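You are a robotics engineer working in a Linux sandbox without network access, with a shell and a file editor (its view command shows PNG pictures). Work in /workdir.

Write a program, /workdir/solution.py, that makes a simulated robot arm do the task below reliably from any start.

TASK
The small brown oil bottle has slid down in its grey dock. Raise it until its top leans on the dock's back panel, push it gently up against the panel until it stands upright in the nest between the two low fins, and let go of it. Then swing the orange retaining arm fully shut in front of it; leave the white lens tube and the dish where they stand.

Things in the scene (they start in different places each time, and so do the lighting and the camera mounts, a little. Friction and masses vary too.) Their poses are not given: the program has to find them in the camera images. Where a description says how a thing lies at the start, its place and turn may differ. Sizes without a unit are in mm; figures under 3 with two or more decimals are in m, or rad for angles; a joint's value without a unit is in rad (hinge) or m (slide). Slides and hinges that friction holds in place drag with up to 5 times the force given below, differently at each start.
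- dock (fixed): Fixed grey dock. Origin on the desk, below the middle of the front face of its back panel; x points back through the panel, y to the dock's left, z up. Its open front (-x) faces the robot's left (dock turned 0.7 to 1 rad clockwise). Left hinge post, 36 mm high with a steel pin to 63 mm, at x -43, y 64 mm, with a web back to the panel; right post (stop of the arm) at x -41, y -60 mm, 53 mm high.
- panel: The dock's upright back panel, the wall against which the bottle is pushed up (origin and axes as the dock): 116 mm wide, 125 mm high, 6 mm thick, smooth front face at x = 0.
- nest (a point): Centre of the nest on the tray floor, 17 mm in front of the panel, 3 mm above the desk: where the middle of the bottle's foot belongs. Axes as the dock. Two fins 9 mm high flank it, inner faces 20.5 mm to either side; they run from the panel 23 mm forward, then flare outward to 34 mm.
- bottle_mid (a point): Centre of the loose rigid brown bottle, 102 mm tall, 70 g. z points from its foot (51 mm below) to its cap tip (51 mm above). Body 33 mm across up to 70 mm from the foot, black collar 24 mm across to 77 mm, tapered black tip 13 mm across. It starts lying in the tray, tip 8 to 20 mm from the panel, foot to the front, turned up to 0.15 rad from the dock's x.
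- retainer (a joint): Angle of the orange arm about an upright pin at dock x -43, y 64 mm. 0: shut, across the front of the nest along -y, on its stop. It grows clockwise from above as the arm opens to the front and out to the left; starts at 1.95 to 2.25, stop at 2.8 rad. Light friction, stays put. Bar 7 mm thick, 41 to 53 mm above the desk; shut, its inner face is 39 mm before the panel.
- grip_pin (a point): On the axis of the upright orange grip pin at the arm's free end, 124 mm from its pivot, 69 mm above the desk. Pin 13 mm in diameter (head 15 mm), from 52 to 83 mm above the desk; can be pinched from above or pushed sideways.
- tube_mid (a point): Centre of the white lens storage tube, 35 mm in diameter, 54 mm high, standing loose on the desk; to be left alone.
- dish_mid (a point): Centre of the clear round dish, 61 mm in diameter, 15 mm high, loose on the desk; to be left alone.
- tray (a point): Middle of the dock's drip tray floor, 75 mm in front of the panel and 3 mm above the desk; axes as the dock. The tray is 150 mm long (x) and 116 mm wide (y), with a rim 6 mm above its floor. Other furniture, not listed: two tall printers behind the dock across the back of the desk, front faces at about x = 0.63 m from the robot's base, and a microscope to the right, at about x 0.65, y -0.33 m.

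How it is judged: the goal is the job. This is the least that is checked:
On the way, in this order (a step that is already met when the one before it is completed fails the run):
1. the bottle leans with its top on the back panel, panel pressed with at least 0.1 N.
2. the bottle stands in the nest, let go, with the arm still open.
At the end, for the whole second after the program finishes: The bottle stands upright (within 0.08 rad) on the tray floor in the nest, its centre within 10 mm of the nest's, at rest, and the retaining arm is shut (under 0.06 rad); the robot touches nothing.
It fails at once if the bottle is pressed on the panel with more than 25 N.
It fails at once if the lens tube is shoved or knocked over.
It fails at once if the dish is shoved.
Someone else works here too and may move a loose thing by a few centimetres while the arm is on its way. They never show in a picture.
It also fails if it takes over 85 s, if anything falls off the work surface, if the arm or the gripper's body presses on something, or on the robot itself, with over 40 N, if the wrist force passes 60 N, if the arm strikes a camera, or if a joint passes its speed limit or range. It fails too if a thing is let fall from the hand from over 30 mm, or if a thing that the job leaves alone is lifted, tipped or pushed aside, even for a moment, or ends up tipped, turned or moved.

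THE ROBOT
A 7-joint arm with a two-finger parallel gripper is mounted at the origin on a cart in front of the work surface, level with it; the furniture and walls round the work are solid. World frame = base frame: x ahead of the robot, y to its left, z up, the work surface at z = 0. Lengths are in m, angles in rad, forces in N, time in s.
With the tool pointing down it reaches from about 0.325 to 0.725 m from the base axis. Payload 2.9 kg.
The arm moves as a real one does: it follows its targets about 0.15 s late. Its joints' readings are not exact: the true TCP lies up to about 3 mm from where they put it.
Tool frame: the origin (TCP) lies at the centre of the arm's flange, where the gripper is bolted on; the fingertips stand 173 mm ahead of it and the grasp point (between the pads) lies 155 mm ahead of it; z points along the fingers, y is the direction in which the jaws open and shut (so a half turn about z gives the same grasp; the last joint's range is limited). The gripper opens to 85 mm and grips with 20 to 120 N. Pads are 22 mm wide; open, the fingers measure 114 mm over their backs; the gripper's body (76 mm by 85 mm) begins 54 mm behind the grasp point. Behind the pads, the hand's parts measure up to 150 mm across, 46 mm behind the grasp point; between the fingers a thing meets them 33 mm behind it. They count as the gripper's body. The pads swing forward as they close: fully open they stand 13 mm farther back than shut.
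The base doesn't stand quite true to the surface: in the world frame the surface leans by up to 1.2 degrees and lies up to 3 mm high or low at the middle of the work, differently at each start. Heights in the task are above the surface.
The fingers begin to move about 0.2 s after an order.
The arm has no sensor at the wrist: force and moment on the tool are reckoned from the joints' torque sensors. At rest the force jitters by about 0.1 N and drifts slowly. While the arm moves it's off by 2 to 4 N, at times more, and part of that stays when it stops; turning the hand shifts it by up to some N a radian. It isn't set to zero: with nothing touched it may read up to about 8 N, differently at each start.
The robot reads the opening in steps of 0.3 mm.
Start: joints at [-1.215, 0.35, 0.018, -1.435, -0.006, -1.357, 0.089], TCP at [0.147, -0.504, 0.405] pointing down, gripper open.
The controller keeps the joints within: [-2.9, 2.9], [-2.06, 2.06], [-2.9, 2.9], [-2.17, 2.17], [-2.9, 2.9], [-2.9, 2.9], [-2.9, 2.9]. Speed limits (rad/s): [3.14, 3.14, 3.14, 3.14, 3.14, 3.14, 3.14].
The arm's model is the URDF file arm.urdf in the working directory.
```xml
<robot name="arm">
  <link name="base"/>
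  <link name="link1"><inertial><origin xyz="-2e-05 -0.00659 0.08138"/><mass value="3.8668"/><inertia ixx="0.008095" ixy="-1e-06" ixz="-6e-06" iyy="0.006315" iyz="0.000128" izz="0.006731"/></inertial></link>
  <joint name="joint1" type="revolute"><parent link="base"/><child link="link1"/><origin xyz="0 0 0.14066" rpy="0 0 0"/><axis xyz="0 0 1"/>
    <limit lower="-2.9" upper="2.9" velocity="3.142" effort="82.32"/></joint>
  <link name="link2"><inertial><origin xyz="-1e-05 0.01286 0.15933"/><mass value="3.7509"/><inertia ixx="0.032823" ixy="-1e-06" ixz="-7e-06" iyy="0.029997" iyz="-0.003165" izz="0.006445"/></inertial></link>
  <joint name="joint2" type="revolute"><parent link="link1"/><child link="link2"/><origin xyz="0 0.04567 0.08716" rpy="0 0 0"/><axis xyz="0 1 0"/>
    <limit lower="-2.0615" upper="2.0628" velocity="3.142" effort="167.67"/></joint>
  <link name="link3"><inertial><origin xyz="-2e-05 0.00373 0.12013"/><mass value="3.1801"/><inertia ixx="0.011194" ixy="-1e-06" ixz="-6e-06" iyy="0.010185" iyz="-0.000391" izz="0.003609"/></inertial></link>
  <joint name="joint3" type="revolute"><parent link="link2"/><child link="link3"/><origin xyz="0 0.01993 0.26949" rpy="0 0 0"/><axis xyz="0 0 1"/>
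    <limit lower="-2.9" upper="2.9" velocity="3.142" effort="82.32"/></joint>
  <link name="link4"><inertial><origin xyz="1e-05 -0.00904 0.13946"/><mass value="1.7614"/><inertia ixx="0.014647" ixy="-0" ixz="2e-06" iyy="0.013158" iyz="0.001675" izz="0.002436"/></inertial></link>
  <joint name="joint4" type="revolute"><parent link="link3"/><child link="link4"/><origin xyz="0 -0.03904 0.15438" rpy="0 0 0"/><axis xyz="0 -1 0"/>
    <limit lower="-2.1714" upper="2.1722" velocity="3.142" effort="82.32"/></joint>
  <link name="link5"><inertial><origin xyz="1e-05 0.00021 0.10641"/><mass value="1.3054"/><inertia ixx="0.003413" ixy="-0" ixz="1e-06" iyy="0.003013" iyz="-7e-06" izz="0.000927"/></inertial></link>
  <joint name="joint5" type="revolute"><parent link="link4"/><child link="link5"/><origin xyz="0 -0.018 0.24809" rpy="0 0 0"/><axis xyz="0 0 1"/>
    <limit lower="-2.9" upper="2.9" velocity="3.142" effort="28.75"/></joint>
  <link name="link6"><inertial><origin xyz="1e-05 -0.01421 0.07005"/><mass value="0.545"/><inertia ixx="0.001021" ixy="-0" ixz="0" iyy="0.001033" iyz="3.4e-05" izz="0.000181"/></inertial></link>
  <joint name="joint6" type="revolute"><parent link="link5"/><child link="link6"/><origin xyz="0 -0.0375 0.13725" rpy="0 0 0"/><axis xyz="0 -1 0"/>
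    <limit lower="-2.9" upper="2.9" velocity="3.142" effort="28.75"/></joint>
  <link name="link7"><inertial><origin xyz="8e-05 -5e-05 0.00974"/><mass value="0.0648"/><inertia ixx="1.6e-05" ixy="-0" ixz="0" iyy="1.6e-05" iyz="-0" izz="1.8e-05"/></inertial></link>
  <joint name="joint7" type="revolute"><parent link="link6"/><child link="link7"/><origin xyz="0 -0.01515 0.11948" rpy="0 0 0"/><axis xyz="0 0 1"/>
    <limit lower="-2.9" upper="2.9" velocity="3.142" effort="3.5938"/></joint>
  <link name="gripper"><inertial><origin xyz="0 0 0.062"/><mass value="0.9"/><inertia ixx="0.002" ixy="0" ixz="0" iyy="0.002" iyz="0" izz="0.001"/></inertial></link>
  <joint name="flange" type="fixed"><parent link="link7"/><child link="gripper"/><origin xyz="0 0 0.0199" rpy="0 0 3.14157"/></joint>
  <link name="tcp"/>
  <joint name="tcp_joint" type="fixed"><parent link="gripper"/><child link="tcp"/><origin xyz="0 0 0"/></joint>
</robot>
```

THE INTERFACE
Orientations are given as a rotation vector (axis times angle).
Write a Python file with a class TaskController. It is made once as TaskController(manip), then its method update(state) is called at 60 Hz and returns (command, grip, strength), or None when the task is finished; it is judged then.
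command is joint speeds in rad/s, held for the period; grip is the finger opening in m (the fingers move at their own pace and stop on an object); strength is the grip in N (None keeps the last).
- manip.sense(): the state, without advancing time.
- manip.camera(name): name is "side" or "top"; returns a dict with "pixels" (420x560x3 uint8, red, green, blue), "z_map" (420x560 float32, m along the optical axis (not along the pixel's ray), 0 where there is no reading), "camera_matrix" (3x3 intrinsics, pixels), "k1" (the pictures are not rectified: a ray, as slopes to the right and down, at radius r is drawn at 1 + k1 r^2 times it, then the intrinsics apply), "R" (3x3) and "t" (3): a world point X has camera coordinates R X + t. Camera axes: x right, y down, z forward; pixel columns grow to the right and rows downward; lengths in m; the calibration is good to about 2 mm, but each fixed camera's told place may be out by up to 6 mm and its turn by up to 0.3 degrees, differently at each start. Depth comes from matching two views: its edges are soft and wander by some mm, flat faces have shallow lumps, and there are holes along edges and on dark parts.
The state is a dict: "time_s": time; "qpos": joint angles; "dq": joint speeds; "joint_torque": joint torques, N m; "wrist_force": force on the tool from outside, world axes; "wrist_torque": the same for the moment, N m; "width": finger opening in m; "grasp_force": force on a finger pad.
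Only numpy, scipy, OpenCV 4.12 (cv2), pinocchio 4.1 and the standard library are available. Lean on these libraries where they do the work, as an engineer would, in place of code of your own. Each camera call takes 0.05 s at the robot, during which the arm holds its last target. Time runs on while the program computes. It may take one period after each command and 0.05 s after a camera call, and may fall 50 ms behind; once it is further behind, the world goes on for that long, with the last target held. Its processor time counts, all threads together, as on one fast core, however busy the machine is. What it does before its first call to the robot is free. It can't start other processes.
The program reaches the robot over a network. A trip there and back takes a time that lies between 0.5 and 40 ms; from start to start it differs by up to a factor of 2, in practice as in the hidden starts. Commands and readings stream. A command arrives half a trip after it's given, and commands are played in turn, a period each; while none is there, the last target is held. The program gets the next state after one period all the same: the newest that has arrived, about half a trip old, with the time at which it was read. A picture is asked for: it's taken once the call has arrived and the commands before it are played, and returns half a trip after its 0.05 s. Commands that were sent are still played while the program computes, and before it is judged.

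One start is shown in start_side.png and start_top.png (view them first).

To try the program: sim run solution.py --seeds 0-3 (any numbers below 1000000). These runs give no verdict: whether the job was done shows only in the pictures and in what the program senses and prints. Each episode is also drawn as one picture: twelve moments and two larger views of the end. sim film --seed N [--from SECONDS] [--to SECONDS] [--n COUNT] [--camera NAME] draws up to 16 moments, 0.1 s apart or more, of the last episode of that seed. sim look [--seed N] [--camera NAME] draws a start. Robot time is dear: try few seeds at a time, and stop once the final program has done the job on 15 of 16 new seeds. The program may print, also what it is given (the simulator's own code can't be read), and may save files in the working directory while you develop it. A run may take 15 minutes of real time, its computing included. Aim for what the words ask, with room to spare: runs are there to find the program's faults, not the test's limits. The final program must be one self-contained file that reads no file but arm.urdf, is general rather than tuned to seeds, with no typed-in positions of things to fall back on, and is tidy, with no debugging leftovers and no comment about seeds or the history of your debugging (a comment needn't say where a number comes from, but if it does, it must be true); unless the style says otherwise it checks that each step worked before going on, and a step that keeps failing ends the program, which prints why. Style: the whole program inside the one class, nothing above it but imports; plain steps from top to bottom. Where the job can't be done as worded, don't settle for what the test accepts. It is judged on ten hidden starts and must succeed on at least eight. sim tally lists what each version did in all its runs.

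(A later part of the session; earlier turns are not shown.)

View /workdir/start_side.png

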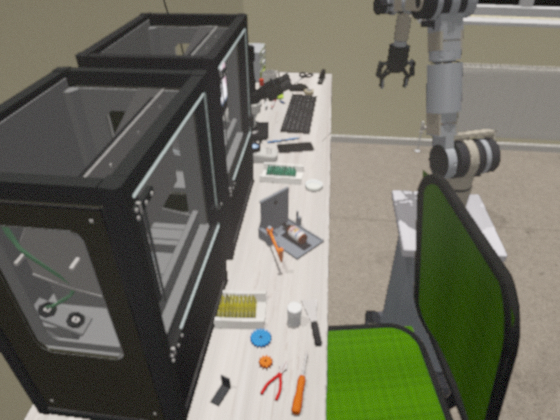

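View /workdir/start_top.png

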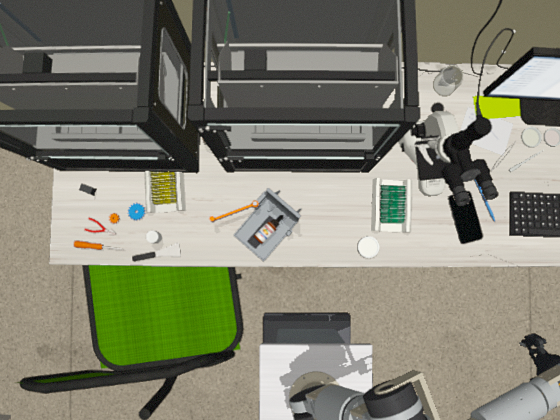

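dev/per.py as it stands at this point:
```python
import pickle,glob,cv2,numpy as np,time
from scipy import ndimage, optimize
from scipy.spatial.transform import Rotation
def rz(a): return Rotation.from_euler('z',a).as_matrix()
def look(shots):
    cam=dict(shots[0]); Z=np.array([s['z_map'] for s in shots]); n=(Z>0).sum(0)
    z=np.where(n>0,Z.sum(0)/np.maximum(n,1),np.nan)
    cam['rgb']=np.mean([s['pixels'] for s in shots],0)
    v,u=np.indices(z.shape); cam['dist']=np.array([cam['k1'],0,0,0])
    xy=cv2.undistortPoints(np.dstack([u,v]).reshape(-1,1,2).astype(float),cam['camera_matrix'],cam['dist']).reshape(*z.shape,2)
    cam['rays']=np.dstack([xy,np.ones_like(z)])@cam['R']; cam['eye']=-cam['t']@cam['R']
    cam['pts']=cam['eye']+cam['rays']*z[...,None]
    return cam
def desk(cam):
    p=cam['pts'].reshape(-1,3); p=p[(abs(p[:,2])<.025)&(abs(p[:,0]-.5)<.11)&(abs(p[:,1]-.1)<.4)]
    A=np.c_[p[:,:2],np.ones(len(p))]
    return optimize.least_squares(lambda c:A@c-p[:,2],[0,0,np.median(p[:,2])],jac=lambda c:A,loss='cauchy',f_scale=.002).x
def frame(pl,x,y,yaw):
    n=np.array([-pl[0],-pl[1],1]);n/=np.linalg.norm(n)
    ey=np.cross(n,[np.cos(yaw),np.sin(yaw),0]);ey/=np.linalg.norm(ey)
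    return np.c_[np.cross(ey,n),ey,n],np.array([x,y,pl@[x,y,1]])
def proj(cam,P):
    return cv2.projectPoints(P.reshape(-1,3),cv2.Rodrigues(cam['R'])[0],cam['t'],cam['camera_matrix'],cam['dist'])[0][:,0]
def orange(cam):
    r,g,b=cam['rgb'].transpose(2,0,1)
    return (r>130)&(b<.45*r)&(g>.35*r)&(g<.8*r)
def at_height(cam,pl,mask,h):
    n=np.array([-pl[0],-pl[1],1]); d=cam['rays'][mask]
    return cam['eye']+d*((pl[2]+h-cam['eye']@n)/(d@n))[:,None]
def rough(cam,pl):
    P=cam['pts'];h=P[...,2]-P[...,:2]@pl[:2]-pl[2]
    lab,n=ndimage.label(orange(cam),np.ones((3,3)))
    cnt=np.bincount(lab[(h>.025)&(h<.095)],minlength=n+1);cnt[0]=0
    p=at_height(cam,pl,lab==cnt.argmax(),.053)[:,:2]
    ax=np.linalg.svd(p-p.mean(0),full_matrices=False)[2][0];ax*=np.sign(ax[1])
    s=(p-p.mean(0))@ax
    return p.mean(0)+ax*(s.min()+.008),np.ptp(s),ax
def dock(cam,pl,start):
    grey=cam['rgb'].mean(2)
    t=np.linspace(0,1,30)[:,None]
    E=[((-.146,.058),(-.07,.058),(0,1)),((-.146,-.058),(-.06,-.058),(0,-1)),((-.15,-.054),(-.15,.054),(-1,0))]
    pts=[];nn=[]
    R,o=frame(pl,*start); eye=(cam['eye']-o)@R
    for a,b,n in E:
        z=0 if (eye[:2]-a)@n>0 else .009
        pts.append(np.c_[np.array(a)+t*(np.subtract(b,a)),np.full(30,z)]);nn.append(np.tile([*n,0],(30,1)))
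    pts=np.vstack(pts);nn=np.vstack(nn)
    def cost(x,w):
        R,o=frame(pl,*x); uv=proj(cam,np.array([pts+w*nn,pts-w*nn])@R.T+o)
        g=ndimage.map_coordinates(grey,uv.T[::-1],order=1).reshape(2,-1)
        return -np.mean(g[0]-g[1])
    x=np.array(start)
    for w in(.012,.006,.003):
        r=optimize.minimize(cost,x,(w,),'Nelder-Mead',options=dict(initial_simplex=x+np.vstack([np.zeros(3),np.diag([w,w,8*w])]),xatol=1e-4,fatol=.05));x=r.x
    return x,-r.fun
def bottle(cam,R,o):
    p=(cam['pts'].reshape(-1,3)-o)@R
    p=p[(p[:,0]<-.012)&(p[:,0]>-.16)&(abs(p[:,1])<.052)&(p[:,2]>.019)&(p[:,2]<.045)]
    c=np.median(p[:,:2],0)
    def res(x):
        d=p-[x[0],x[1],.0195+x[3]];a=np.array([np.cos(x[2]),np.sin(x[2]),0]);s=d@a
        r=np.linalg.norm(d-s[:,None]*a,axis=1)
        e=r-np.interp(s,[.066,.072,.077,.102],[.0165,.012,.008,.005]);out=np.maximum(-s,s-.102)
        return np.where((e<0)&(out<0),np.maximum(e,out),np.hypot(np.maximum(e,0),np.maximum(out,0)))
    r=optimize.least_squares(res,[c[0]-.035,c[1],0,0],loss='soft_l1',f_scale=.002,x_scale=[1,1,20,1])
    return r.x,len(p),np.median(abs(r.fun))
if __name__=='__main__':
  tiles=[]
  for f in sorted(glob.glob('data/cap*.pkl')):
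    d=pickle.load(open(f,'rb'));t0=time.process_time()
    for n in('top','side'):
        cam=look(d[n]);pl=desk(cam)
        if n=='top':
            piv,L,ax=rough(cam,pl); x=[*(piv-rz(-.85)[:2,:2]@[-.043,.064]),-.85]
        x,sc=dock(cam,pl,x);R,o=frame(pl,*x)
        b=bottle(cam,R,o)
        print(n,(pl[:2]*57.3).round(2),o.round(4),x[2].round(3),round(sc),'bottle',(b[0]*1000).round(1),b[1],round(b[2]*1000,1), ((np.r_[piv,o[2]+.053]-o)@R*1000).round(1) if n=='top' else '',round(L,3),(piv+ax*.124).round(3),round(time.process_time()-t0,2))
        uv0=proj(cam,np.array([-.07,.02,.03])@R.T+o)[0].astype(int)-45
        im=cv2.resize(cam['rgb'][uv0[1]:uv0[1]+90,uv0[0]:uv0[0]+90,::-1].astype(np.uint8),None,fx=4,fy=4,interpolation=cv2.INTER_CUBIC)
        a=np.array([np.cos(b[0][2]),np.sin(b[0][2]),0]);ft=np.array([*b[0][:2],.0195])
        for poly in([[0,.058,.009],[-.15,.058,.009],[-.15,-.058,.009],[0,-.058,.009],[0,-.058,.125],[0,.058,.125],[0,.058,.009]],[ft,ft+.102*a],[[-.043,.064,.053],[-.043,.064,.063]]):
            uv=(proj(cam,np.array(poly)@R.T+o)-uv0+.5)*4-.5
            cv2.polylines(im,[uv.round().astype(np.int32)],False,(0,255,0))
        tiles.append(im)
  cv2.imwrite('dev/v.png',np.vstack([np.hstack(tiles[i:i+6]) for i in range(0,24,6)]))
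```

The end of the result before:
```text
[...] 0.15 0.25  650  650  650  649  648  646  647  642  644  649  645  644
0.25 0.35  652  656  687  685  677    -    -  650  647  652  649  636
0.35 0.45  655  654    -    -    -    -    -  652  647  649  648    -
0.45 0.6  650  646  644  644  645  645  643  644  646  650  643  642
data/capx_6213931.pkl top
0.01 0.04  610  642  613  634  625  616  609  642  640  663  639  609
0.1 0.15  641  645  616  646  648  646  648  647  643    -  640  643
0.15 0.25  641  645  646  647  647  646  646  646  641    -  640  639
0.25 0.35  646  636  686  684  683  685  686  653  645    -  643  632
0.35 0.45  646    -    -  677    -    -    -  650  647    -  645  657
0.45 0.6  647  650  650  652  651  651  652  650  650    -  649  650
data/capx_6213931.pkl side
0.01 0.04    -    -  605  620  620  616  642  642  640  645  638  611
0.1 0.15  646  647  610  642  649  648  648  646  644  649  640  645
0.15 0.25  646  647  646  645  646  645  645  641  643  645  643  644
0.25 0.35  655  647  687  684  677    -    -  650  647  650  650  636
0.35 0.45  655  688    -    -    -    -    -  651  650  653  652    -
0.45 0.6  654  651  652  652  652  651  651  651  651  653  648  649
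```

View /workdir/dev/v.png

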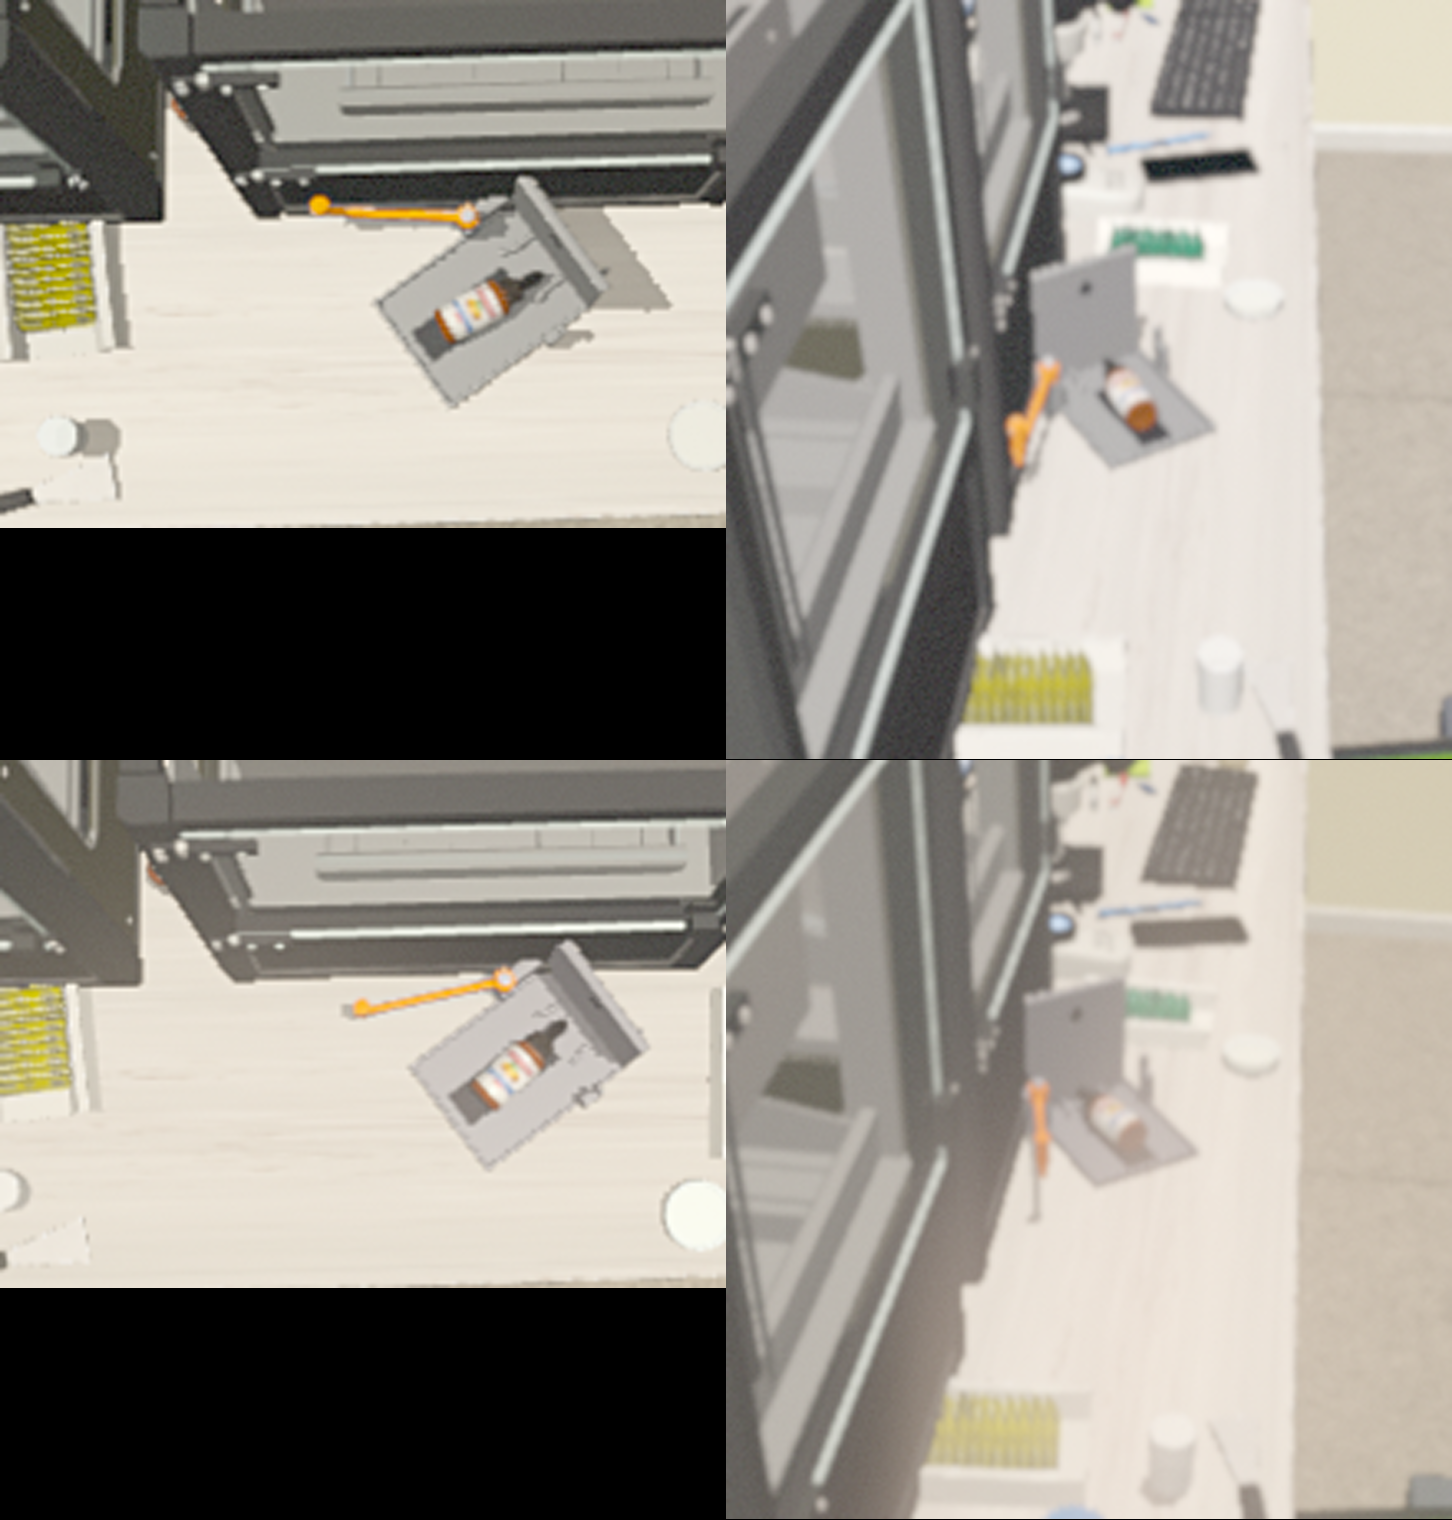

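```bash
cd /workdir; cat > dev/exp1.py <<'E'
import sys; sys.path.insert(0,'/workdir/dev')
import numpy as np, pinocchio as pin, pickle
import cv2
from scipy.spatial.transform import Rotation
exec(open('/workdir/dev/per.py').read().split("if __name__")[0])
class TaskController:
    DT=1/60
    def __init__(s,m):
        s.m=m; s.model=pin.buildModelFromUrdf('arm.urdf'); s.data=s.model.createData(); s.f=s.model.getFrameId('tcp')
        s.g=s.run(); s.grip=0.; s.log=[]; s.tag=''
    def update(s,st):
        s.st=st
        try: v=next(s.g)
        except StopIteration:
            pickle.dump(s.log,open('/workdir/data/log.pkl','wb')); return None
        T=s.fk(st['qpos']);Tc=s.fk(s.q)
        if hasattr(s,'D'): s.log.append((s.tag,st['time_s'],s.D.actInv(T.translation),s.D.actInv(Tc.translation),s.D.rotation.T@st['wrist_force'],st['width'],st['grasp_force'],st['qpos']-s.q,s.D.rotation.T@st['wrist_torque']))
        return v,s.grip,20
    def fk(s,q):
        pin.framesForwardKinematics(s.model,s.data,q); return s.data.oMf[s.f]*pin.SE3(np.eye(3),np.array([0,0,.173]))
    def ik(s,T,q,n):
        T=T*pin.SE3(np.eye(3),np.array([0,0,-.173]))
        for _ in range(n):
            J=pin.computeFrameJacobian(s.model,s.data,q,s.f); pin.framesForwardKinematics(s.model,s.data,q)
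            e=pin.log6(s.data.oMf[s.f].actInv(T)).vector
            Ji=J.T@np.linalg.inv(J@J.T+1e-5*np.eye(6)); z=np.zeros(7); z[2]=-.01*q[2]
            d=Ji@e+z-Ji@(J@z); q=q+d/max(1,abs(d).max()/.2)
        return q
    def pose(s,p,pitch,spin=0):
        R=Rotation.from_euler('YZ',[np.pi-pitch,spin]).as_matrix()
        return s.D*pin.SE3(R,np.array(p,float))
    def to(s,q):
        v=(q-s.q)/s.DT; s.q=q; return v
    def wait(s,t):
        for _ in range(int(t*60)): yield np.zeros(7)
    def line(s,T,t,lim=None,smooth=True):
        A=s.fk(s.q); n=int(t*60); f0=s.st['wrist_force']; w=pin.log3(A.rotation.T@T.rotation)
        for i in range(1,n+1):
            u=i/n; u=u*u*(3-2*u) if smooth else u
            if lim and np.linalg.norm(s.st['wrist_force']-f0)>lim: print(s.tag,'stop',u); return
            yield s.to(s.ik(pin.SE3(A.rotation@pin.exp3(w*u),A.translation+u*(T.translation-A.translation)),s.q,2))
    def run(s):
        s.q=s.st['qpos'].copy()
        cam=look([s.m.camera('top') for _ in range(3)]);pl=desk(cam)
        piv,L,ax=rough(cam,pl); x=[*(piv-rz(-.85)[:2,:2]@[-.043,.064]),-.85]
        x,sc=dock(cam,pl,x);R,o=frame(pl,*x); s.D=pin.SE3(R,o); b=bottle(cam,R,o)[0]; print(x,b)
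        yield np.zeros(7)
        q0=s.q.copy(); qs=q0.copy(); qs[0]=.3
        for sp in(0,np.pi): print(sp,s.ik(s.pose([-.08,0,.2],0,sp),qs,60).round(2),s.ik(s.pose([-.03,0,.1],.8,sp),qs,60).round(2))
        sp=min((0,np.pi),key=lambda sp:abs(s.ik(s.pose([-.08,0,.2],0,sp),qs,60)[6]))
        q1=s.ik(s.pose([-.08,0,.2],0,sp),qs,60)
        s.tag='transit'
        for u in np.linspace(0,1,180): yield s.to(q0+(q1-q0)*u*u*(3-2*u))
        s.tag='w0'; yield from s.wait(.6)
        s.tag='pre'; yield from s.line(s.pose([-.03,-.02,.085],.8,sp),2)
        s.tag='w1'; yield from s.wait(.8)
        s.tag='touch'; yield from s.line(s.pose([.01,-.02,.085],.8,sp),3,8,False)
        s.tag='w2'; yield from s.wait(.8)
        s.tag='back'; yield from s.line(s.pose([-.03,-.02,.085],.8,sp),2)
        s.grip=.06
        gx,gy=b[0]+.04,b[1]+.04*b[2]
        s.tag='over'; yield from s.line(s.pose([gx,gy,.06],0,sp),2)
        s.tag='w3'; yield from s.wait(.5)
        s.tag='down'; yield from s.line(s.pose([gx,gy,.012],0,sp),1.5)
        s.tag='w3'; yield from s.wait(.5)
        s.tag='floor'; yield from s.line(s.pose([gx,gy,-.012],0,sp),2,8,False)
        s.tag='w4'; yield from s.wait(.5)
        z=s.D.actInv(s.fk(s.st['qpos']).translation)[2]
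        s.tag='up'; yield from s.line(s.pose([gx,gy,z+.007],0,sp),.7)
        s.grip=.038; yield from s.wait(.8)
        for w in np.arange(.035,.027,-.0005):
            s.grip=w; s.tag='g'; yield from s.wait(.45); print(round(w,4),s.st['width'],round(s.st['grasp_force'],2))
        s.grip=0; yield from s.wait(.6); print(s.st['width'],s.st['grasp_force'])
        for w in np.arange(.030,.035,.0005):
            s.grip=w; s.tag='g'; yield from s.wait(.45); print(round(w,4),s.st['width'],round(s.st['grasp_force'],2))
E
cat > dev/pl.py <<'E'
import pickle,sys,numpy as np
np.set_printoptions(precision=1,suppress=True,linewidth=200,floatmode='fixed')
L=pickle.load(open(sys.argv[1],'rb'));k=int(sys.argv[2]);tags=sys.argv[3:]
for l in L[::k]:
    if not tags or l[0] in tags: print('%-7s %5.2f'%l[:2],l[2]*1e3,(l[3]-l[2])*1e3,l[4],'%.1f %.1f'%(l[5]*1e3,l[6]),l[7]*1e3 if len(tags)==0 else '')
E
sim run dev/exp1.py --seeds 0; python3 dev/pl.py data/log.pkl 10 | head -125
```

```text
seed 0: ran (33.77 s, 0.11 s of it while the program computed)
  peaks (forces smoothed over 0.04 s; joint_speed as a share of its limit): {'wrist_N': 13.48, 'joint_speed': 0.29}
  printed:
    [ 0.52453929  0.13652266 -0.99786953] [-0.11186236  0.00542473  0.06399246 -0.00275025]
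    0 [ 0.27  0.32  0.27 -1.55 -0.08 -1.28 -1.6 ] [ 0.68  0.55  0.12 -1.86 -0.93 -1.17 -0.76]
    3.141592653589793 [ 0.55  0.38 -0.1  -1.48  0.05 -1.28  1.44] [ 0.97  0.64 -0.25 -1.79 -0.75 -1.04  2.25]
    touch stop 0.6
    floor stop 0.7416666666666667
    0.035 0.035092 0.08
    0.0345 0.034526 0.07
    0.034 0.03396 0.07
    0.0335 0.033394 0.32
    0.033 0.033111 3.1
    0.0325 0.032545 7.64
    0.032 0.032262 13.22
    0.0315 0.031979 19.37
    0.031 0.031979 19.37
    0.0305 0.031979 19.37
    0.03 0.031979 19.37
    0.0295 0.031979 19.37
    0.029 0.031979 19.37
    0.0285 0.031979 19.37
    0.028 0.031979 19.37
    0.0275 0.031979 19.37
    0.027 0.031979 19.37
    0.031979 19.366540862247348
    0.03 0.031979 19.37
    0.0305 0.031979 19.37
    0.031 0.031979 19.37
    0.0315 0.031979 19.37
    0.032 0.031979 16.73
    0.0325 0.032545 9.18
    0.033 0.033111 3.48
    0.0335 0.033394 0.2
    0.034 0.03396 0.0
    0.0345 0.034526 0.0
    0.035 0.035092 0.0
seed 0 drawn, picture: /workdir/pics/film_13_0.png
1 run
         0.00 [ 330.7 -657.6  230.3] [0.0 0.0 0.0] [-1.6  4.1 -6.0] 85.5 0.0 [0.0 0.0 0.0 0.0 0.0 0.0 0.0]
transit  0.46 [ 330.8 -657.9  230.5] [ 1.7  6.5 -0.4] [-1.2  3.4 -5.2] 85.5 0.0 [-12.8  -0.4   0.8   0.4  -1.3  -0.5  -9.9]
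transit  0.62 [ 331.2 -655.9  230.5] [ 6.5 25.0 -1.1] [-1.1  3.4 -5.7] 69.9 0.0 [-49.4  -0.8   1.6   1.2  -2.7  -2.2 -30.5]
transit  0.79 [ 335.4 -638.5  231.8] [ 8.7 41.0 -3.5] [-2.7  3.4 -5.7] 45.3 0.0 [-74.4  -2.0  -3.2   4.8  -4.9  -7.0 -50.4]
transit  0.96 [ 345.1 -599.5  231.6] [ 4.3 46.8 -4.7] [-1.6  3.6 -5.9] 19.0 0.0 [-91.2  -3.1   6.0   6.8  -7.6  -6.4 -67.6]
transit  1.12 [ 351.1 -557.5  231.4] [-0.4 59.1 -6.3] [-1.8  2.6 -6.2] 0.0 0.0 [-114.1   -4.4    6.8    8.9   -9.6   -7.1  -81.4]
transit  1.29 [ 353.7 -502.8  231.1] [-8.4 65.9 -8.1] [-1.5  2.2 -4.8] 0.0 0.0 [-129.3   -5.8    8.2   11.4   -9.9   -7.7  -91.7]
transit  1.46 [ 349.7 -441.0  230.7] [-18.7  69.7 -10.1] [-1.5  3.7 -6.1] 0.0 0.0 [-141.1   -7.4    9.1   14.1  -10.3   -8.2  -99.4]
transit  1.62 [ 336.5 -374.5  229.6] [-29.5  70.1 -11.4] [-2.1  3.9 -6.2] 0.0 0.0 [-149.1   -9.1    9.9   15.3  -10.5   -8.2 -105.7]
transit  1.79 [ 313.1 -307.0  228.0] [-39.8  67.2 -12.4] [-2.2  3.6 -6.5] 0.0 0.0 [-153.4  -10.8   10.3   15.4  -10.6   -8.3 -109.2]
transit  1.96 [ 279.4 -241.3  225.8] [-48.6  60.6 -12.9] [-2.5  3.9 -6.5] 0.0 0.0 [-152.9  -11.7   10.4   15.4  -10.6   -8.4 -109.8]
transit  2.12 [ 235.5 -179.1  223.1] [-53.7  50.0 -12.8] [-2.8  2.4 -7.6] 0.0 0.0 [-144.6  -11.6   10.2   15.4  -10.5   -8.2 -107.6]
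transit  2.29 [ 185.6 -126.3  220.6] [-56.5  39.5 -12.6] [-3.8  2.3 -5.9] 0.0 0.0 [-136.0  -11.6   10.0   15.2  -10.3   -7.9 -102.5]
transit  2.46 [132.6 -83.5 218.1] [-56.4  29.3 -12.4] [-2.9  3.0 -6.2] 0.0 0.0 [-125.5  -11.5    9.4   15.0   -9.8   -7.4  -94.6]
transit  2.62 [ 79.4 -50.5 215.9] [-52.8  19.7 -12.1] [-2.6  3.0 -6.3] 0.0 0.0 [-111.3  -11.4    8.6   14.7   -9.4   -6.9  -83.8]
transit  2.79 [ 29.4 -26.8 214.0] [-46.0  11.4 -11.7] [-3.3  2.6 -5.9] 0.0 0.0 [-93.4 -11.2   7.4  14.3  -8.7  -6.2 -70.2]
transit  2.96 [-14.1 -11.1 212.4] [-36.3   5.0 -11.3] [-2.9  3.2 -5.3] 0.0 0.0 [-71.7 -11.0   6.0  13.9  -8.0  -5.4 -53.7]
transit  3.12 [-48.1  -1.7 211.2] [-24.1   0.3 -10.9] [-2.5  3.1 -7.0] 0.0 0.0 [-46.3 -10.7   4.4  13.3  -7.2  -4.4 -34.4]
transit  3.29 [-69.6   2.4 209.4] [-10.4  -2.4  -9.4] [-3.2  2.4 -5.4] 0.0 0.0 [-18.3  -9.5   1.2  11.3  -4.5  -2.8 -14.0]
w0       3.46 [-75.4   2.3 207.1] [-4.6 -2.3 -7.1] [-3.3  1.8 -5.3] 0.0 0.0 [-4.6 -6.9 -2.7  8.6 -2.4 -1.7 -2.4]
w0       3.62 [-75.3   1.8 206.1] [-4.7 -1.8 -6.1] [-3.3  1.7 -5.6] 0.0 0.0 [-4.1 -5.7 -4.2  7.5 -1.4 -1.3 -1.0]
w0       3.79 [-75.4   1.7 205.7] [-4.6 -1.7 -5.7] [-3.4  1.8 -5.6] 0.0 0.0 [-4.1 -5.3 -4.3  7.0 -0.9 -1.2 -1.0]
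pre      3.96 [-75.4   1.6 205.5] [-4.4 -1.7 -5.9] [-3.3  1.7 -5.5] 0.0 0.0 [-2.8 -4.3 -7.9  9.2  3.5 -3.1 -4.1]
pre      4.12 [-74.9   1.1 204.1] [-3.2 -1.8 -8.4] [-3.3  1.9 -5.4] 0.0 0.0 [-14.0  -2.1 -10.9  22.5  31.2 -17.6 -21.5]
pre      4.29 [-70.2  -0.1 199.1] [ -4.6  -1.9 -11.0] [-3.2  2.7 -5.9] 0.0 0.0 [-35.7  -1.4  -4.1  36.7  53.3 -33.1 -41.7]
pre      4.46 [-67.6  -1.3 191.0] [ -2.7  -2.6 -13.5] [-2.8  2.4 -6.7] 0.0 0.0 [-51.4  -4.6   5.1  48.2  74.3 -44.2 -62.6]
pre      4.62 [-66.7  -2.1 182.1] [  2.0  -4.0 -17.1] [-3.1  1.6 -6.3] 0.0 0.0 [-56.8 -14.5  12.3  56.1  92.1 -48.8 -83.2]
pre      4.79 [-63.9  -3.6 170.4] [  5.2  -4.9 -19.3] [-3.7  1.7 -7.3] 0.0 0.0 [ -58.4  -25.4   17.1   59.8  104.6  -47.1 -101.2]
pre      4.96 [-57.7  -5.8 156.5] [  5.2  -5.2 -19.8] [-3.4  1.9 -8.3] 0.0 0.0 [ -59.7  -35.5   19.8   58.5  109.8  -39.5 -113.8]
pre      5.12 [-51.8  -8.1 142.0] [  5.4  -5.3 -19.3] [-2.4  1.7 -8.1] 0.0 0.0 [ -55.7  -44.6   20.5   53.2  107.5  -28.9 -118.4]
pre      5.29 [-46.1 -10.4 127.8] [  5.3  -5.3 -18.0] [-2.0  1.9 -8.1] 0.0 0.0 [ -47.3  -50.2   18.0   45.0   98.0  -17.2 -113.8]
pre      5.46 [-40.9 -12.4 114.7] [  4.9  -5.2 -15.9] [-1.5  1.8 -8.7] 0.0 0.0 [ -35.7  -50.0   12.5   35.5   82.7   -6.6 -100.3]
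pre      5.62 [-36.5 -14.2 103.6] [  4.0  -4.9 -13.0] [-1.7  2.1 -9.8] 0.0 0.0 [-22.1 -42.7   4.6  26.5  63.6   1.2 -79.0]
pre      5.79 [-33.4 -14.9  95.0] [ 3.1 -4.9 -9.1] [-1.1  2.4 -9.8] 0.0 0.0 [ -7.7 -28.2  -4.5  18.6  42.1   7.5 -51.2]
w1       5.96 [-28.8 -16.1  91.2] [-1.2 -3.9 -6.2] [ -0.3   2.3 -10.0] 0.0 0.0 [  0.8 -11.0 -12.1  10.9  15.4   6.7 -17.6]
w1       6.12 [-28.0 -16.6  90.2] [-2.0 -3.4 -5.2] [ -1.1   2.8 -10.3] 0.0 0.0 [-1.0 -6.6 -6.6  7.4  2.3  1.5 -3.9]
w1       6.29 [-28.0 -16.7  90.0] [-2.0 -3.3 -5.0] [ -0.9   2.9 -10.3] 0.0 0.0 [-1.5 -5.7 -5.0  6.9  0.1 -0.1 -1.8]
w1       6.46 [-27.2 -17.0  89.9] [-2.8 -3.0 -4.9] [ -1.1   3.0 -10.2] 0.0 0.0 [-3.2 -5.4 -4.6  6.8 -0.3 -0.7 -1.5]
w1       6.62 [-26.8 -17.2  89.9] [-3.2 -2.8 -4.9] [ -1.2   2.9 -10.1] 0.0 0.0 [-4.0 -5.2 -4.4  6.8 -0.4 -0.9 -1.5]
touch    6.79 [-26.7 -17.2  89.8] [-2.0 -2.8 -4.8] [ -1.3   3.0 -10.0] 0.0 0.0 [  5.0  -2.4 -12.8   9.3   6.1   0.3  -4.4]
touch    6.96 [-25.1 -17.7  88.6] [-1.3 -2.3 -3.6] [-1.6  2.7 -9.9] 0.0 0.0 [ 10.4   2.1 -17.5  10.7   9.8   0.8  -5.7]
touch    7.12 [-22.8 -18.2  87.4] [-1.5 -1.8 -2.4] [ -1.8   2.5 -10.0] 0.0 0.0 [ 10.3   4.6 -17.3  10.5   9.8   0.7  -5.5]
touch    7.29 [-20.6 -17.7  88.6] [-1.4 -2.3 -3.6] [ -1.7   2.9 -10.4] 0.0 0.0 [  9.6   1.5 -16.4  10.5   9.1   0.3  -5.0]
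touch    7.46 [-18.5 -17.5  89.4] [-1.3 -2.5 -4.4] [ -1.1   2.7 -10.6] 0.0 0.0 [  9.0  -0.7 -15.5  10.2   8.5  -0.0  -4.6]
touch    7.62 [-16.3 -17.4  89.8] [-1.2 -2.6 -4.8] [ -1.3   3.4 -10.7] 0.0 0.0 [  8.4  -1.8 -14.6  10.0   8.0  -0.3  -4.2]
touch    7.79 [-14.1 -17.4  89.9] [-1.3 -2.6 -4.9] [ -1.5   3.9 -10.8] 0.0 0.0 [  7.8  -2.3 -13.7   9.8   7.5  -0.6  -3.8]
touch    7.96 [-11.8 -17.4  89.9] [-1.3 -2.6 -4.9] [ -1.2   3.6 -10.5] 0.0 0.0 [  7.3  -2.6 -13.0   9.6   7.0  -0.8  -3.4]
touch    8.12 [ -9.6 -17.5  89.9] [-1.3 -2.5 -4.9] [ -1.3   3.9 -10.3] 0.0 0.0 [  6.7  -2.8 -12.3   9.4   6.6  -1.1  -3.1]
touch    8.29 [ -7.3 -17.5  90.0] [-1.4 -2.5 -5.0] [-1.3  3.4 -9.9] 0.0 0.0 [  6.2  -3.0 -11.6   9.3   6.2  -1.3  -2.9]
touch    8.46 [ -6.1 -17.4  89.9] [-0.3 -2.6 -4.9] [-6.0  0.9 -6.9] -0.0 2.4 [  7.0  -3.6 -10.1   9.2   7.0  -2.1  -2.5]
w2       8.62 [ -6.1 -17.4  89.8] [-0.2 -2.6 -4.8] [-10.8  -1.7  -3.9] -0.0 4.8 [ 1.9 -5.8 -3.8  7.2  3.8 -2.9 -1.4]
w2       8.79 [ -6.1 -17.4  89.8] [-0.2 -2.6 -4.8] [-11.1  -2.0  -3.7] -0.0 5.0 [ 0.6 -6.4 -2.1  6.6  2.7 -3.1 -1.1]
w2       8.96 [ -6.1 -17.4  89.8] [-0.2 -2.6 -4.8] [-11.0  -2.0  -3.7] -0.0 4.9 [ 0.5 -6.5 -1.9  6.5  2.6 -3.1 -1.1]
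w2       9.12 [ -6.1 -17.4  89.8] [-0.2 -2.6 -4.8] [-11.1  -2.1  -3.6] -0.0 4.9 [ 0.4 -6.5 -1.9  6.5  2.5 -3.1 -1.1]
back     9.29 [ -6.1 -17.4  89.8] [-0.2 -2.6 -4.8] [-11.0  -2.1  -3.8] -0.0 4.9 [ 1.1 -6.3 -2.7  6.6  2.9 -2.8 -1.3]
back     9.46 [ -6.1 -17.3  89.8] [-0.7 -2.7 -4.8] [-10.9  -2.5  -4.1] 0.0 4.9 [ 4.7 -4.9 -8.8  7.8  5.4 -0.3 -3.6]
back     9.62 [ -6.1 -17.4  89.9] [-2.1 -2.6 -4.9] [-8.5 -0.9 -5.3] -0.0 3.7 [  3.4  -4.8 -10.4   7.4   4.0   1.7  -4.6]
back     9.79 [ -6.2 -17.4  89.9] [-4.0 -2.6 -4.9] [-4.3  1.0 -8.0] -0.0 1.6 [  0.4  -4.4 -11.4   7.1   1.9   3.4  -5.2]
back     9.96 [ -6.3 -17.5  90.0] [-6.3 -2.5 -5.0] [-0.5  2.8 -9.4] -0.0 0.0 [ -3.3  -3.9 -12.4   7.0  -0.6   4.9  -5.6]
back    10.12 [ -8.6 -17.5  90.0] [-6.9 -2.5 -5.0] [-1.0  3.1 -9.4] 0.0 0.0 [ -4.9  -4.1 -11.9   6.9  -1.2   5.0  -5.6]
back    10.29 [-11.4 -17.4  90.0] [-7.1 -2.6 -5.0] [-0.1  2.8 -9.6] 0.0 0.0 [ -5.7  -4.4 -11.2   6.5  -2.0   5.0  -5.5]
back    10.46 [-13.8 -17.5  90.1] [-7.5 -2.5 -5.1] [-0.4  3.0 -9.5] 0.0 0.0 [ -7.0  -4.6 -10.6   6.1  -3.2   4.7  -5.3]
back    10.62 [-16.3 -17.6  90.2] [-7.8 -2.4 -5.2] [-0.5  2.9 -9.2] 0.0 0.0 [ -7.7  -4.7 -10.0   5.5  -4.4   4.3  -5.0]
back    10.79 [-19.6 -17.7  90.0] [-6.9 -2.3 -5.0] [-0.5  2.5 -9.1] 0.0 0.0 [-6.6 -4.8 -9.1  4.9 -4.1  3.6 -4.5]
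back    10.96 [-22.4 -18.1  89.7] [-6.0 -1.9 -4.7] [-0.8  2.9 -9.3] 0.0 0.0 [-5.4 -4.9 -8.3  4.5 -2.5  2.7 -4.0]
back    11.12 [-24.5 -18.4  89.5] [-5.1 -1.6 -4.5] [-0.6  2.5 -9.6] 0.0 0.0 [-4.4 -4.9 -7.4  4.4 -1.4  1.6 -3.3]
over    11.29 [-25.8 -18.5  89.4] [-4.3 -1.5 -4.4] [-0.8  2.1 -9.9] 0.0 0.0 [-3.2 -4.8 -6.6  4.5 -0.5  0.2 -2.4]
over    11.46 [-27.1 -18.1  89.4] [-3.8 -1.3 -5.0] [ -0.7   2.2 -10.1] 0.0 0.0 [  7.2   1.4 -10.7   3.0 -11.4  -8.5  12.9]
over    11.62 [-28.3 -17.4  89.5] [-5.1 -0.3 -6.5] [-1.4  2.0 -9.8] 17.0 0.0 [ 21.1   9.7 -17.4   0.2 -30.3 -22.8  34.6]
over    11.79 [-30.3 -15.5  87.9] [-6.7  0.1 -7.0] [-1.0  2.5 -9.8] 41.9 0.0 [ 32.3  15.0 -23.3  -3.7 -50.0 -29.2  55.9]
over    11.96 [-33.2 -13.2  85.8] [-8.1  0.8 -7.6] [-0.8  3.3 -9.8] 60.0 0.0 [ 42.9  16.2 -28.3  -8.3 -69.2 -32.8  74.9]
over    12.12 [-37.3 -10.5  83.2] [-9.0  1.4 -7.9] [-1.1  2.7 -9.2] 60.0 0.0 [ 52.2  13.9 -32.2 -13.1 -86.4 -31.5  90.1]
over    12.29 [-41.9  -7.3  80.3] [-9.6  1.7 -8.1] [-2.8  2.1 -8.7] 60.0 0.0 [ 58.8   8.6 -34.5 -17.4 -99.4 -25.5  99.9]
over    12.46 [-46.8  -4.0  77.2] [-9.8  1.8 -8.1] [-3.0  1.9 -8.1] 60.0 0.0 [  61.1    1.7  -34.7  -20.5 -105.8  -16.4  102.3]
over    12.62 [-51.6  -0.6  74.2] [-9.8  1.6 -8.0] [-2.9  2.6 -7.6] 60.0 0.0 [  58.0   -5.2  -31.8  -21.7 -104.0   -6.7   96.4]
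over    12.79 [-56.2   2.8  71.7] [-9.5  1.1 -8.0] [-3.1  3.3 -7.2] 60.0 0.0 [ 49.2 -11.6 -25.8 -20.9 -93.8   1.3  82.4]
over    12.96 [-60.2   7.8  72.1] [ -8.9  -1.7 -10.4] [-2.1  2.7 -6.2] 60.0 0.0 [ 35.2 -19.9 -17.1 -17.4 -76.8   9.8  62.8]
over    13.12 [-63.1  10.5  71.4] [ -8.1  -3.0 -11.0] [-2.4  2.5 -5.5] 60.0 0.0 [ 17.0 -22.0  -6.5 -11.4 -54.2   9.6  39.1]
w3      13.29 [-65.2  11.9  69.7] [-6.6 -3.9 -9.7] [-2.0  1.8 -5.6] 60.0 0.0 [ -4.3 -17.7   5.2  -2.6 -25.9   4.5  13.9]
w3      13.46 [-66.1  11.6  66.9] [-5.8 -3.6 -6.9] [-3.4  1.3 -5.4] 60.0 0.0 [-7.6 -9.6  0.2  4.9 -4.7  0.4 -2.0]
w3      13.62 [-66.4  11.1  65.7] [-5.5 -3.2 -5.7] [-3.1  1.4 -5.4] 60.0 0.0 [-5.9 -6.6 -2.9  6.4 -1.0 -0.6 -3.4]
down    13.79 [-67.4  11.2  65.2] [-4.5 -3.2 -5.2] [-2.9  1.6 -5.5] 60.0 0.0 [-4.9 -5.8 -1.8  6.3 -1.3 -0.9 -2.6]
down    13.96 [-67.0  10.9  64.9] [-4.9 -2.9 -6.9] [-3.6  1.5 -5.1] 60.0 0.0 [-14.2  -9.5   9.6   5.2  -7.3  -5.3   4.2]
down    14.12 [-66.9   9.7  62.7] [-5.0 -1.7 -9.3] [-3.8  1.7 -5.3] 60.0 0.0 [-15.5 -13.1  10.9   7.1  -7.4 -14.6   4.4]
down    14.29 [-66.8  10.7  58.3] [ -5.1  -2.7 -11.5] [-3.8  1.6 -5.2] 60.0 0.0 [-14.8 -15.8   9.9   9.6  -6.5 -17.0   3.6]
down    14.46 [-66.6  12.3  52.6] [ -5.3  -4.3 -13.4] [-3.0  1.4 -5.3] 60.0 0.0 [-13.9 -17.6   8.6  12.9  -5.8 -18.6   3.0]
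down    14.62 [-66.4  13.5  45.6] [ -5.5  -5.6 -14.3] [-2.8  1.4 -5.6] 60.0 0.0 [-12.9 -18.3   7.3  14.8  -5.3 -18.7   2.5]
down    14.79 [-66.6  12.2  36.8] [ -5.3  -4.3 -13.1] [-3.1  2.1 -6.1] 60.0 0.0 [-11.9 -17.8   5.9  11.9  -4.9 -17.7   2.2]
down    14.96 [-66.6  11.7  29.1] [ -5.2  -3.7 -11.6] [-3.1  2.3 -5.9] 60.0 0.0 [-11.0 -16.1   4.7   9.8  -4.8 -15.0   2.1]
down    15.12 [-66.7  11.5  22.8] [-5.2 -3.5 -9.5] [-3.4  1.5 -5.4] 60.0 0.0 [-10.1 -13.1   3.6   8.0  -4.8 -10.6   2.0]
w3      15.29 [-66.7  11.4  18.7] [-5.2 -3.4 -6.7] [-2.9  1.6 -5.3] 60.0 0.0 [-8.8 -8.8  2.0  6.4 -4.5 -4.7  1.7]
w3      15.46 [-66.7  11.3  17.2] [-5.2 -3.3 -5.2] [-2.8  1.4 -5.4] 60.0 0.0 [-4.9 -5.7 -3.2  6.4 -1.2 -1.6 -0.9]
w3      15.62 [-66.7  11.2  17.0] [-5.2 -3.3 -5.0] [-2.8  1.5 -5.5] 60.0 0.0 [-4.2 -5.3 -4.2  6.4 -0.5 -1.2 -1.5]
floor   15.79 [-66.7  11.2  16.9] [-5.2 -3.2 -5.1] [-2.7  1.5 -5.6] 60.0 0.0 [-4.6 -5.6 -3.7  6.4 -0.9 -1.5 -1.2]
floor   15.96 [-66.7  11.1  16.4] [-5.2 -3.2 -6.6] [-3.0  1.7 -5.5] 60.0 0.0 [-8.0 -8.7  0.8  6.0 -3.8 -4.7  1.2]
floor   16.12 [-66.7  11.0  14.5] [-5.1 -3.0 -6.7] [-3.2  1.7 -5.6] 60.0 0.0 [-8.4 -9.2  1.3  5.8 -4.1 -5.2  1.5]
floor   16.29 [-66.7  10.9  12.5] [-5.1 -2.9 -6.7] [-3.3  1.6 -5.4] 60.0 0.0 [-8.0 -9.2  1.0  5.7 -3.9 -5.2  1.3]
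floor   16.46 [-66.8  10.9  10.4] [-5.1 -2.9 -6.6] [-3.2  1.6 -5.4] 60.0 0.0 [-7.7 -9.1  0.5  5.6 -3.7 -5.2  1.1]
floor   16.62 [-66.8  10.8   8.4] [-5.1 -2.9 -6.6] [-3.4  1.8 -5.6] 60.0 0.0 [-7.4 -9.1  0.1  5.6 -3.4 -5.2  0.9]
floor   16.79 [-66.7  10.9   6.4] [-5.1 -2.9 -6.6] [-3.5  1.8 -6.2] 60.0 0.0 [-7.1 -9.1 -0.3  5.7 -3.2 -5.2  0.7]
floor   16.96 [-66.7  10.9   4.5] [-5.1 -3.0 -6.7] [-3.0  1.8 -6.0] 60.0 0.0 [-6.9 -9.0 -0.6  5.8 -3.0 -5.2  0.5]
floor   17.12 [-66.7  11.0   2.5] [-5.1 -3.0 -6.7] [-3.1  2.0 -5.4] 60.0 0.0 [-6.6 -9.0 -0.9  6.0 -2.8 -5.2  0.4]
w4      17.29 [-66.5  11.3   1.7] [-5.3 -3.3 -7.3] [-4.2 -0.6  4.9] 60.0 0.9 [-5.6 -9.6 -2.4  6.8 -2.5 -5.8 -0.8]
w4      17.46 [-66.1  12.3   1.5] [-5.8 -4.3 -7.1] [-3.7 -1.0  6.6] 60.0 1.8 [-4.2 -8.4 -4.7  8.1 -1.6 -3.5 -1.6]
w4      17.62 [-66.0  12.5   1.5] [-5.9 -4.5 -7.1] [-3.5 -1.2  6.4] 60.0 1.6 [-4.0 -8.2 -5.1  8.2 -1.4 -2.7 -1.8]
up      17.79 [-65.9  12.6   1.5] [-5.9 -4.6 -6.8] [-3.6 -1.2  6.2] 60.0 1.6 [-4.6 -8.0 -4.3  7.8 -2.1 -1.9 -1.2]
up      17.96 [-65.9  12.7   1.4] [-5.9 -4.7 -3.8] [-3.3 -0.9  5.2] 60.0 1.6 [-5.8 -3.6 -2.7  5.5 -3.5  5.6 -0.0]
up      18.12 [-66.1  12.6   1.6] [-5.8 -4.6  0.8] [-2.8  0.7 -0.6] 60.0 1.0 [-5.9  4.0 -2.4  3.5 -3.4 14.3  0.8]
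up      18.29 [-67.0   9.8   2.9] [-4.9 -1.8  3.9] [-2.3  1.9 -6.8] 60.0 0.0 [-5.8  8.8 -1.8  1.8 -2.4 11.4  1.3]
up      18.46 [-66.9  10.1   9.1] [-5.0 -2.1 -0.6] [-1.8  1.5 -5.8] 60.0 0.0 [-5.6  1.7 -2.2  4.2 -2.1  3.2  0.4]
up      18.62 [-66.8  11.0  12.3] [-5.1 -3.0 -3.8] [-2.3  1.7 -6.0] 60.0 0.0 [-4.3 -3.3 -4.0  6.1 -0.7 -0.5 -1.0]
up      18.79 [-66.8  11.1  13.1] [-5.1 -3.1 -4.6] [-2.5  0.5 -5.9] 43.0 0.2 [-4.2 -4.6 -4.3  6.5 -0.5 -1.4 -2.9]
up      18.96 [-66.7  11.2  13.3] [-5.1 -3.2 -4.8] [-2.1  1.6 -6.2] 37.9 0.0 [-4.1 -5.0 -4.3  6.5 -0.5 -1.3 -2.9]
up      19.12 [-66.7  11.2  13.4] [-5.1 -3.2 -4.9] [-2.1  1.7 -6.2] 37.9 0.0 [-4.1 -5.1 -4.3  6.5 -0.5 -1.3 -2.4]
g       19.29 [-66.7  11.2  13.4] [-5.1 -3.2 -4.9] [-2.1  1.7 -6.3] 37.9 0.0 [-4.1 -5.1 -4.3  6.5 -0.5 -1.3 -2.0]
g       19.46 [-66.7  11.2  13.4] [-5.1 -3.3 -4.9] [-2.2  1.7 -6.2] 37.9 0.0 [-4.1 -5.2 -4.4  6.5 -0.5 -1.3 -1.8]
g       19.62 [-66.7  11.7  13.6] [-5.2 -3.7 -5.2] [-2.3  2.0 -6.1] 35.1 0.1 [-4.1 -5.2 -4.4  7.2 -0.5 -1.3 -1.8]
g       19.79 [-66.7  11.7  13.6] [-5.2 -3.7 -5.2] [-2.4  1.9 -5.9] 35.1 0.1 [-4.1 -5.1 -4.4  7.2 -0.5 -1.3 -1.6]
g       19.96 [-66.7  11.7  13.6] [-5.2 -3.7 -5.2] [-2.3  2.1 -5.8] 34.5 0.1 [-4.1 -5.2 -4.4  7.2 -0.5 -1.3 -1.6]
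g       20.12 [-66.7  11.7  13.6] [-5.2 -3.7 -5.2] [-2.4  2.0 -5.8] 34.5 0.1 [-4.1 -5.2 -4.4  7.3 -0.5 -1.3 -1.6]
g       20.29 [-66.7  11.7  13.6] [-5.2 -3.7 -5.2] [-2.3  2.1 -5.9] 34.5 0.1 [-4.1 -5.2 -4.4  7.2 -0.5 -1.3 -1.6]
g       20.46 [-66.7  11.7  13.6] [-5.2 -3.7 -5.2] [-2.3  2.2 -5.9] 34.0 0.1 [-4.1 -5.2 -4.4  7.2 -0.5 -1.3 -1.6]
g       20.62 [-66.7  11.7  13.6] [-5.2 -3.7 -5.2] [-2.4  2.2 -6.0] 34.0 0.1 [-4.1 -5.2 -4.4  7.3 -0.5 -1.3 -1.6]
g       20.79 [-66.7  11.7  13.6] [-5.2 -3.7 -5.2] [-2.2  2.2 -6.0] 34.0 0.1 [-4.1 -5.2 -4.4  7.2 -0.5 -1.3 -1.6]
g       20.96 [-66.7  11.7  13.6] [-5.2 -3.7 -5.2] [-2.3  2.3 -5.8] 33.4 0.3 [-4.1 -5.2 -4.4  7.3 -0.5 -1.3 -1.6]
```

View /workdir/pics/film_13_0.png

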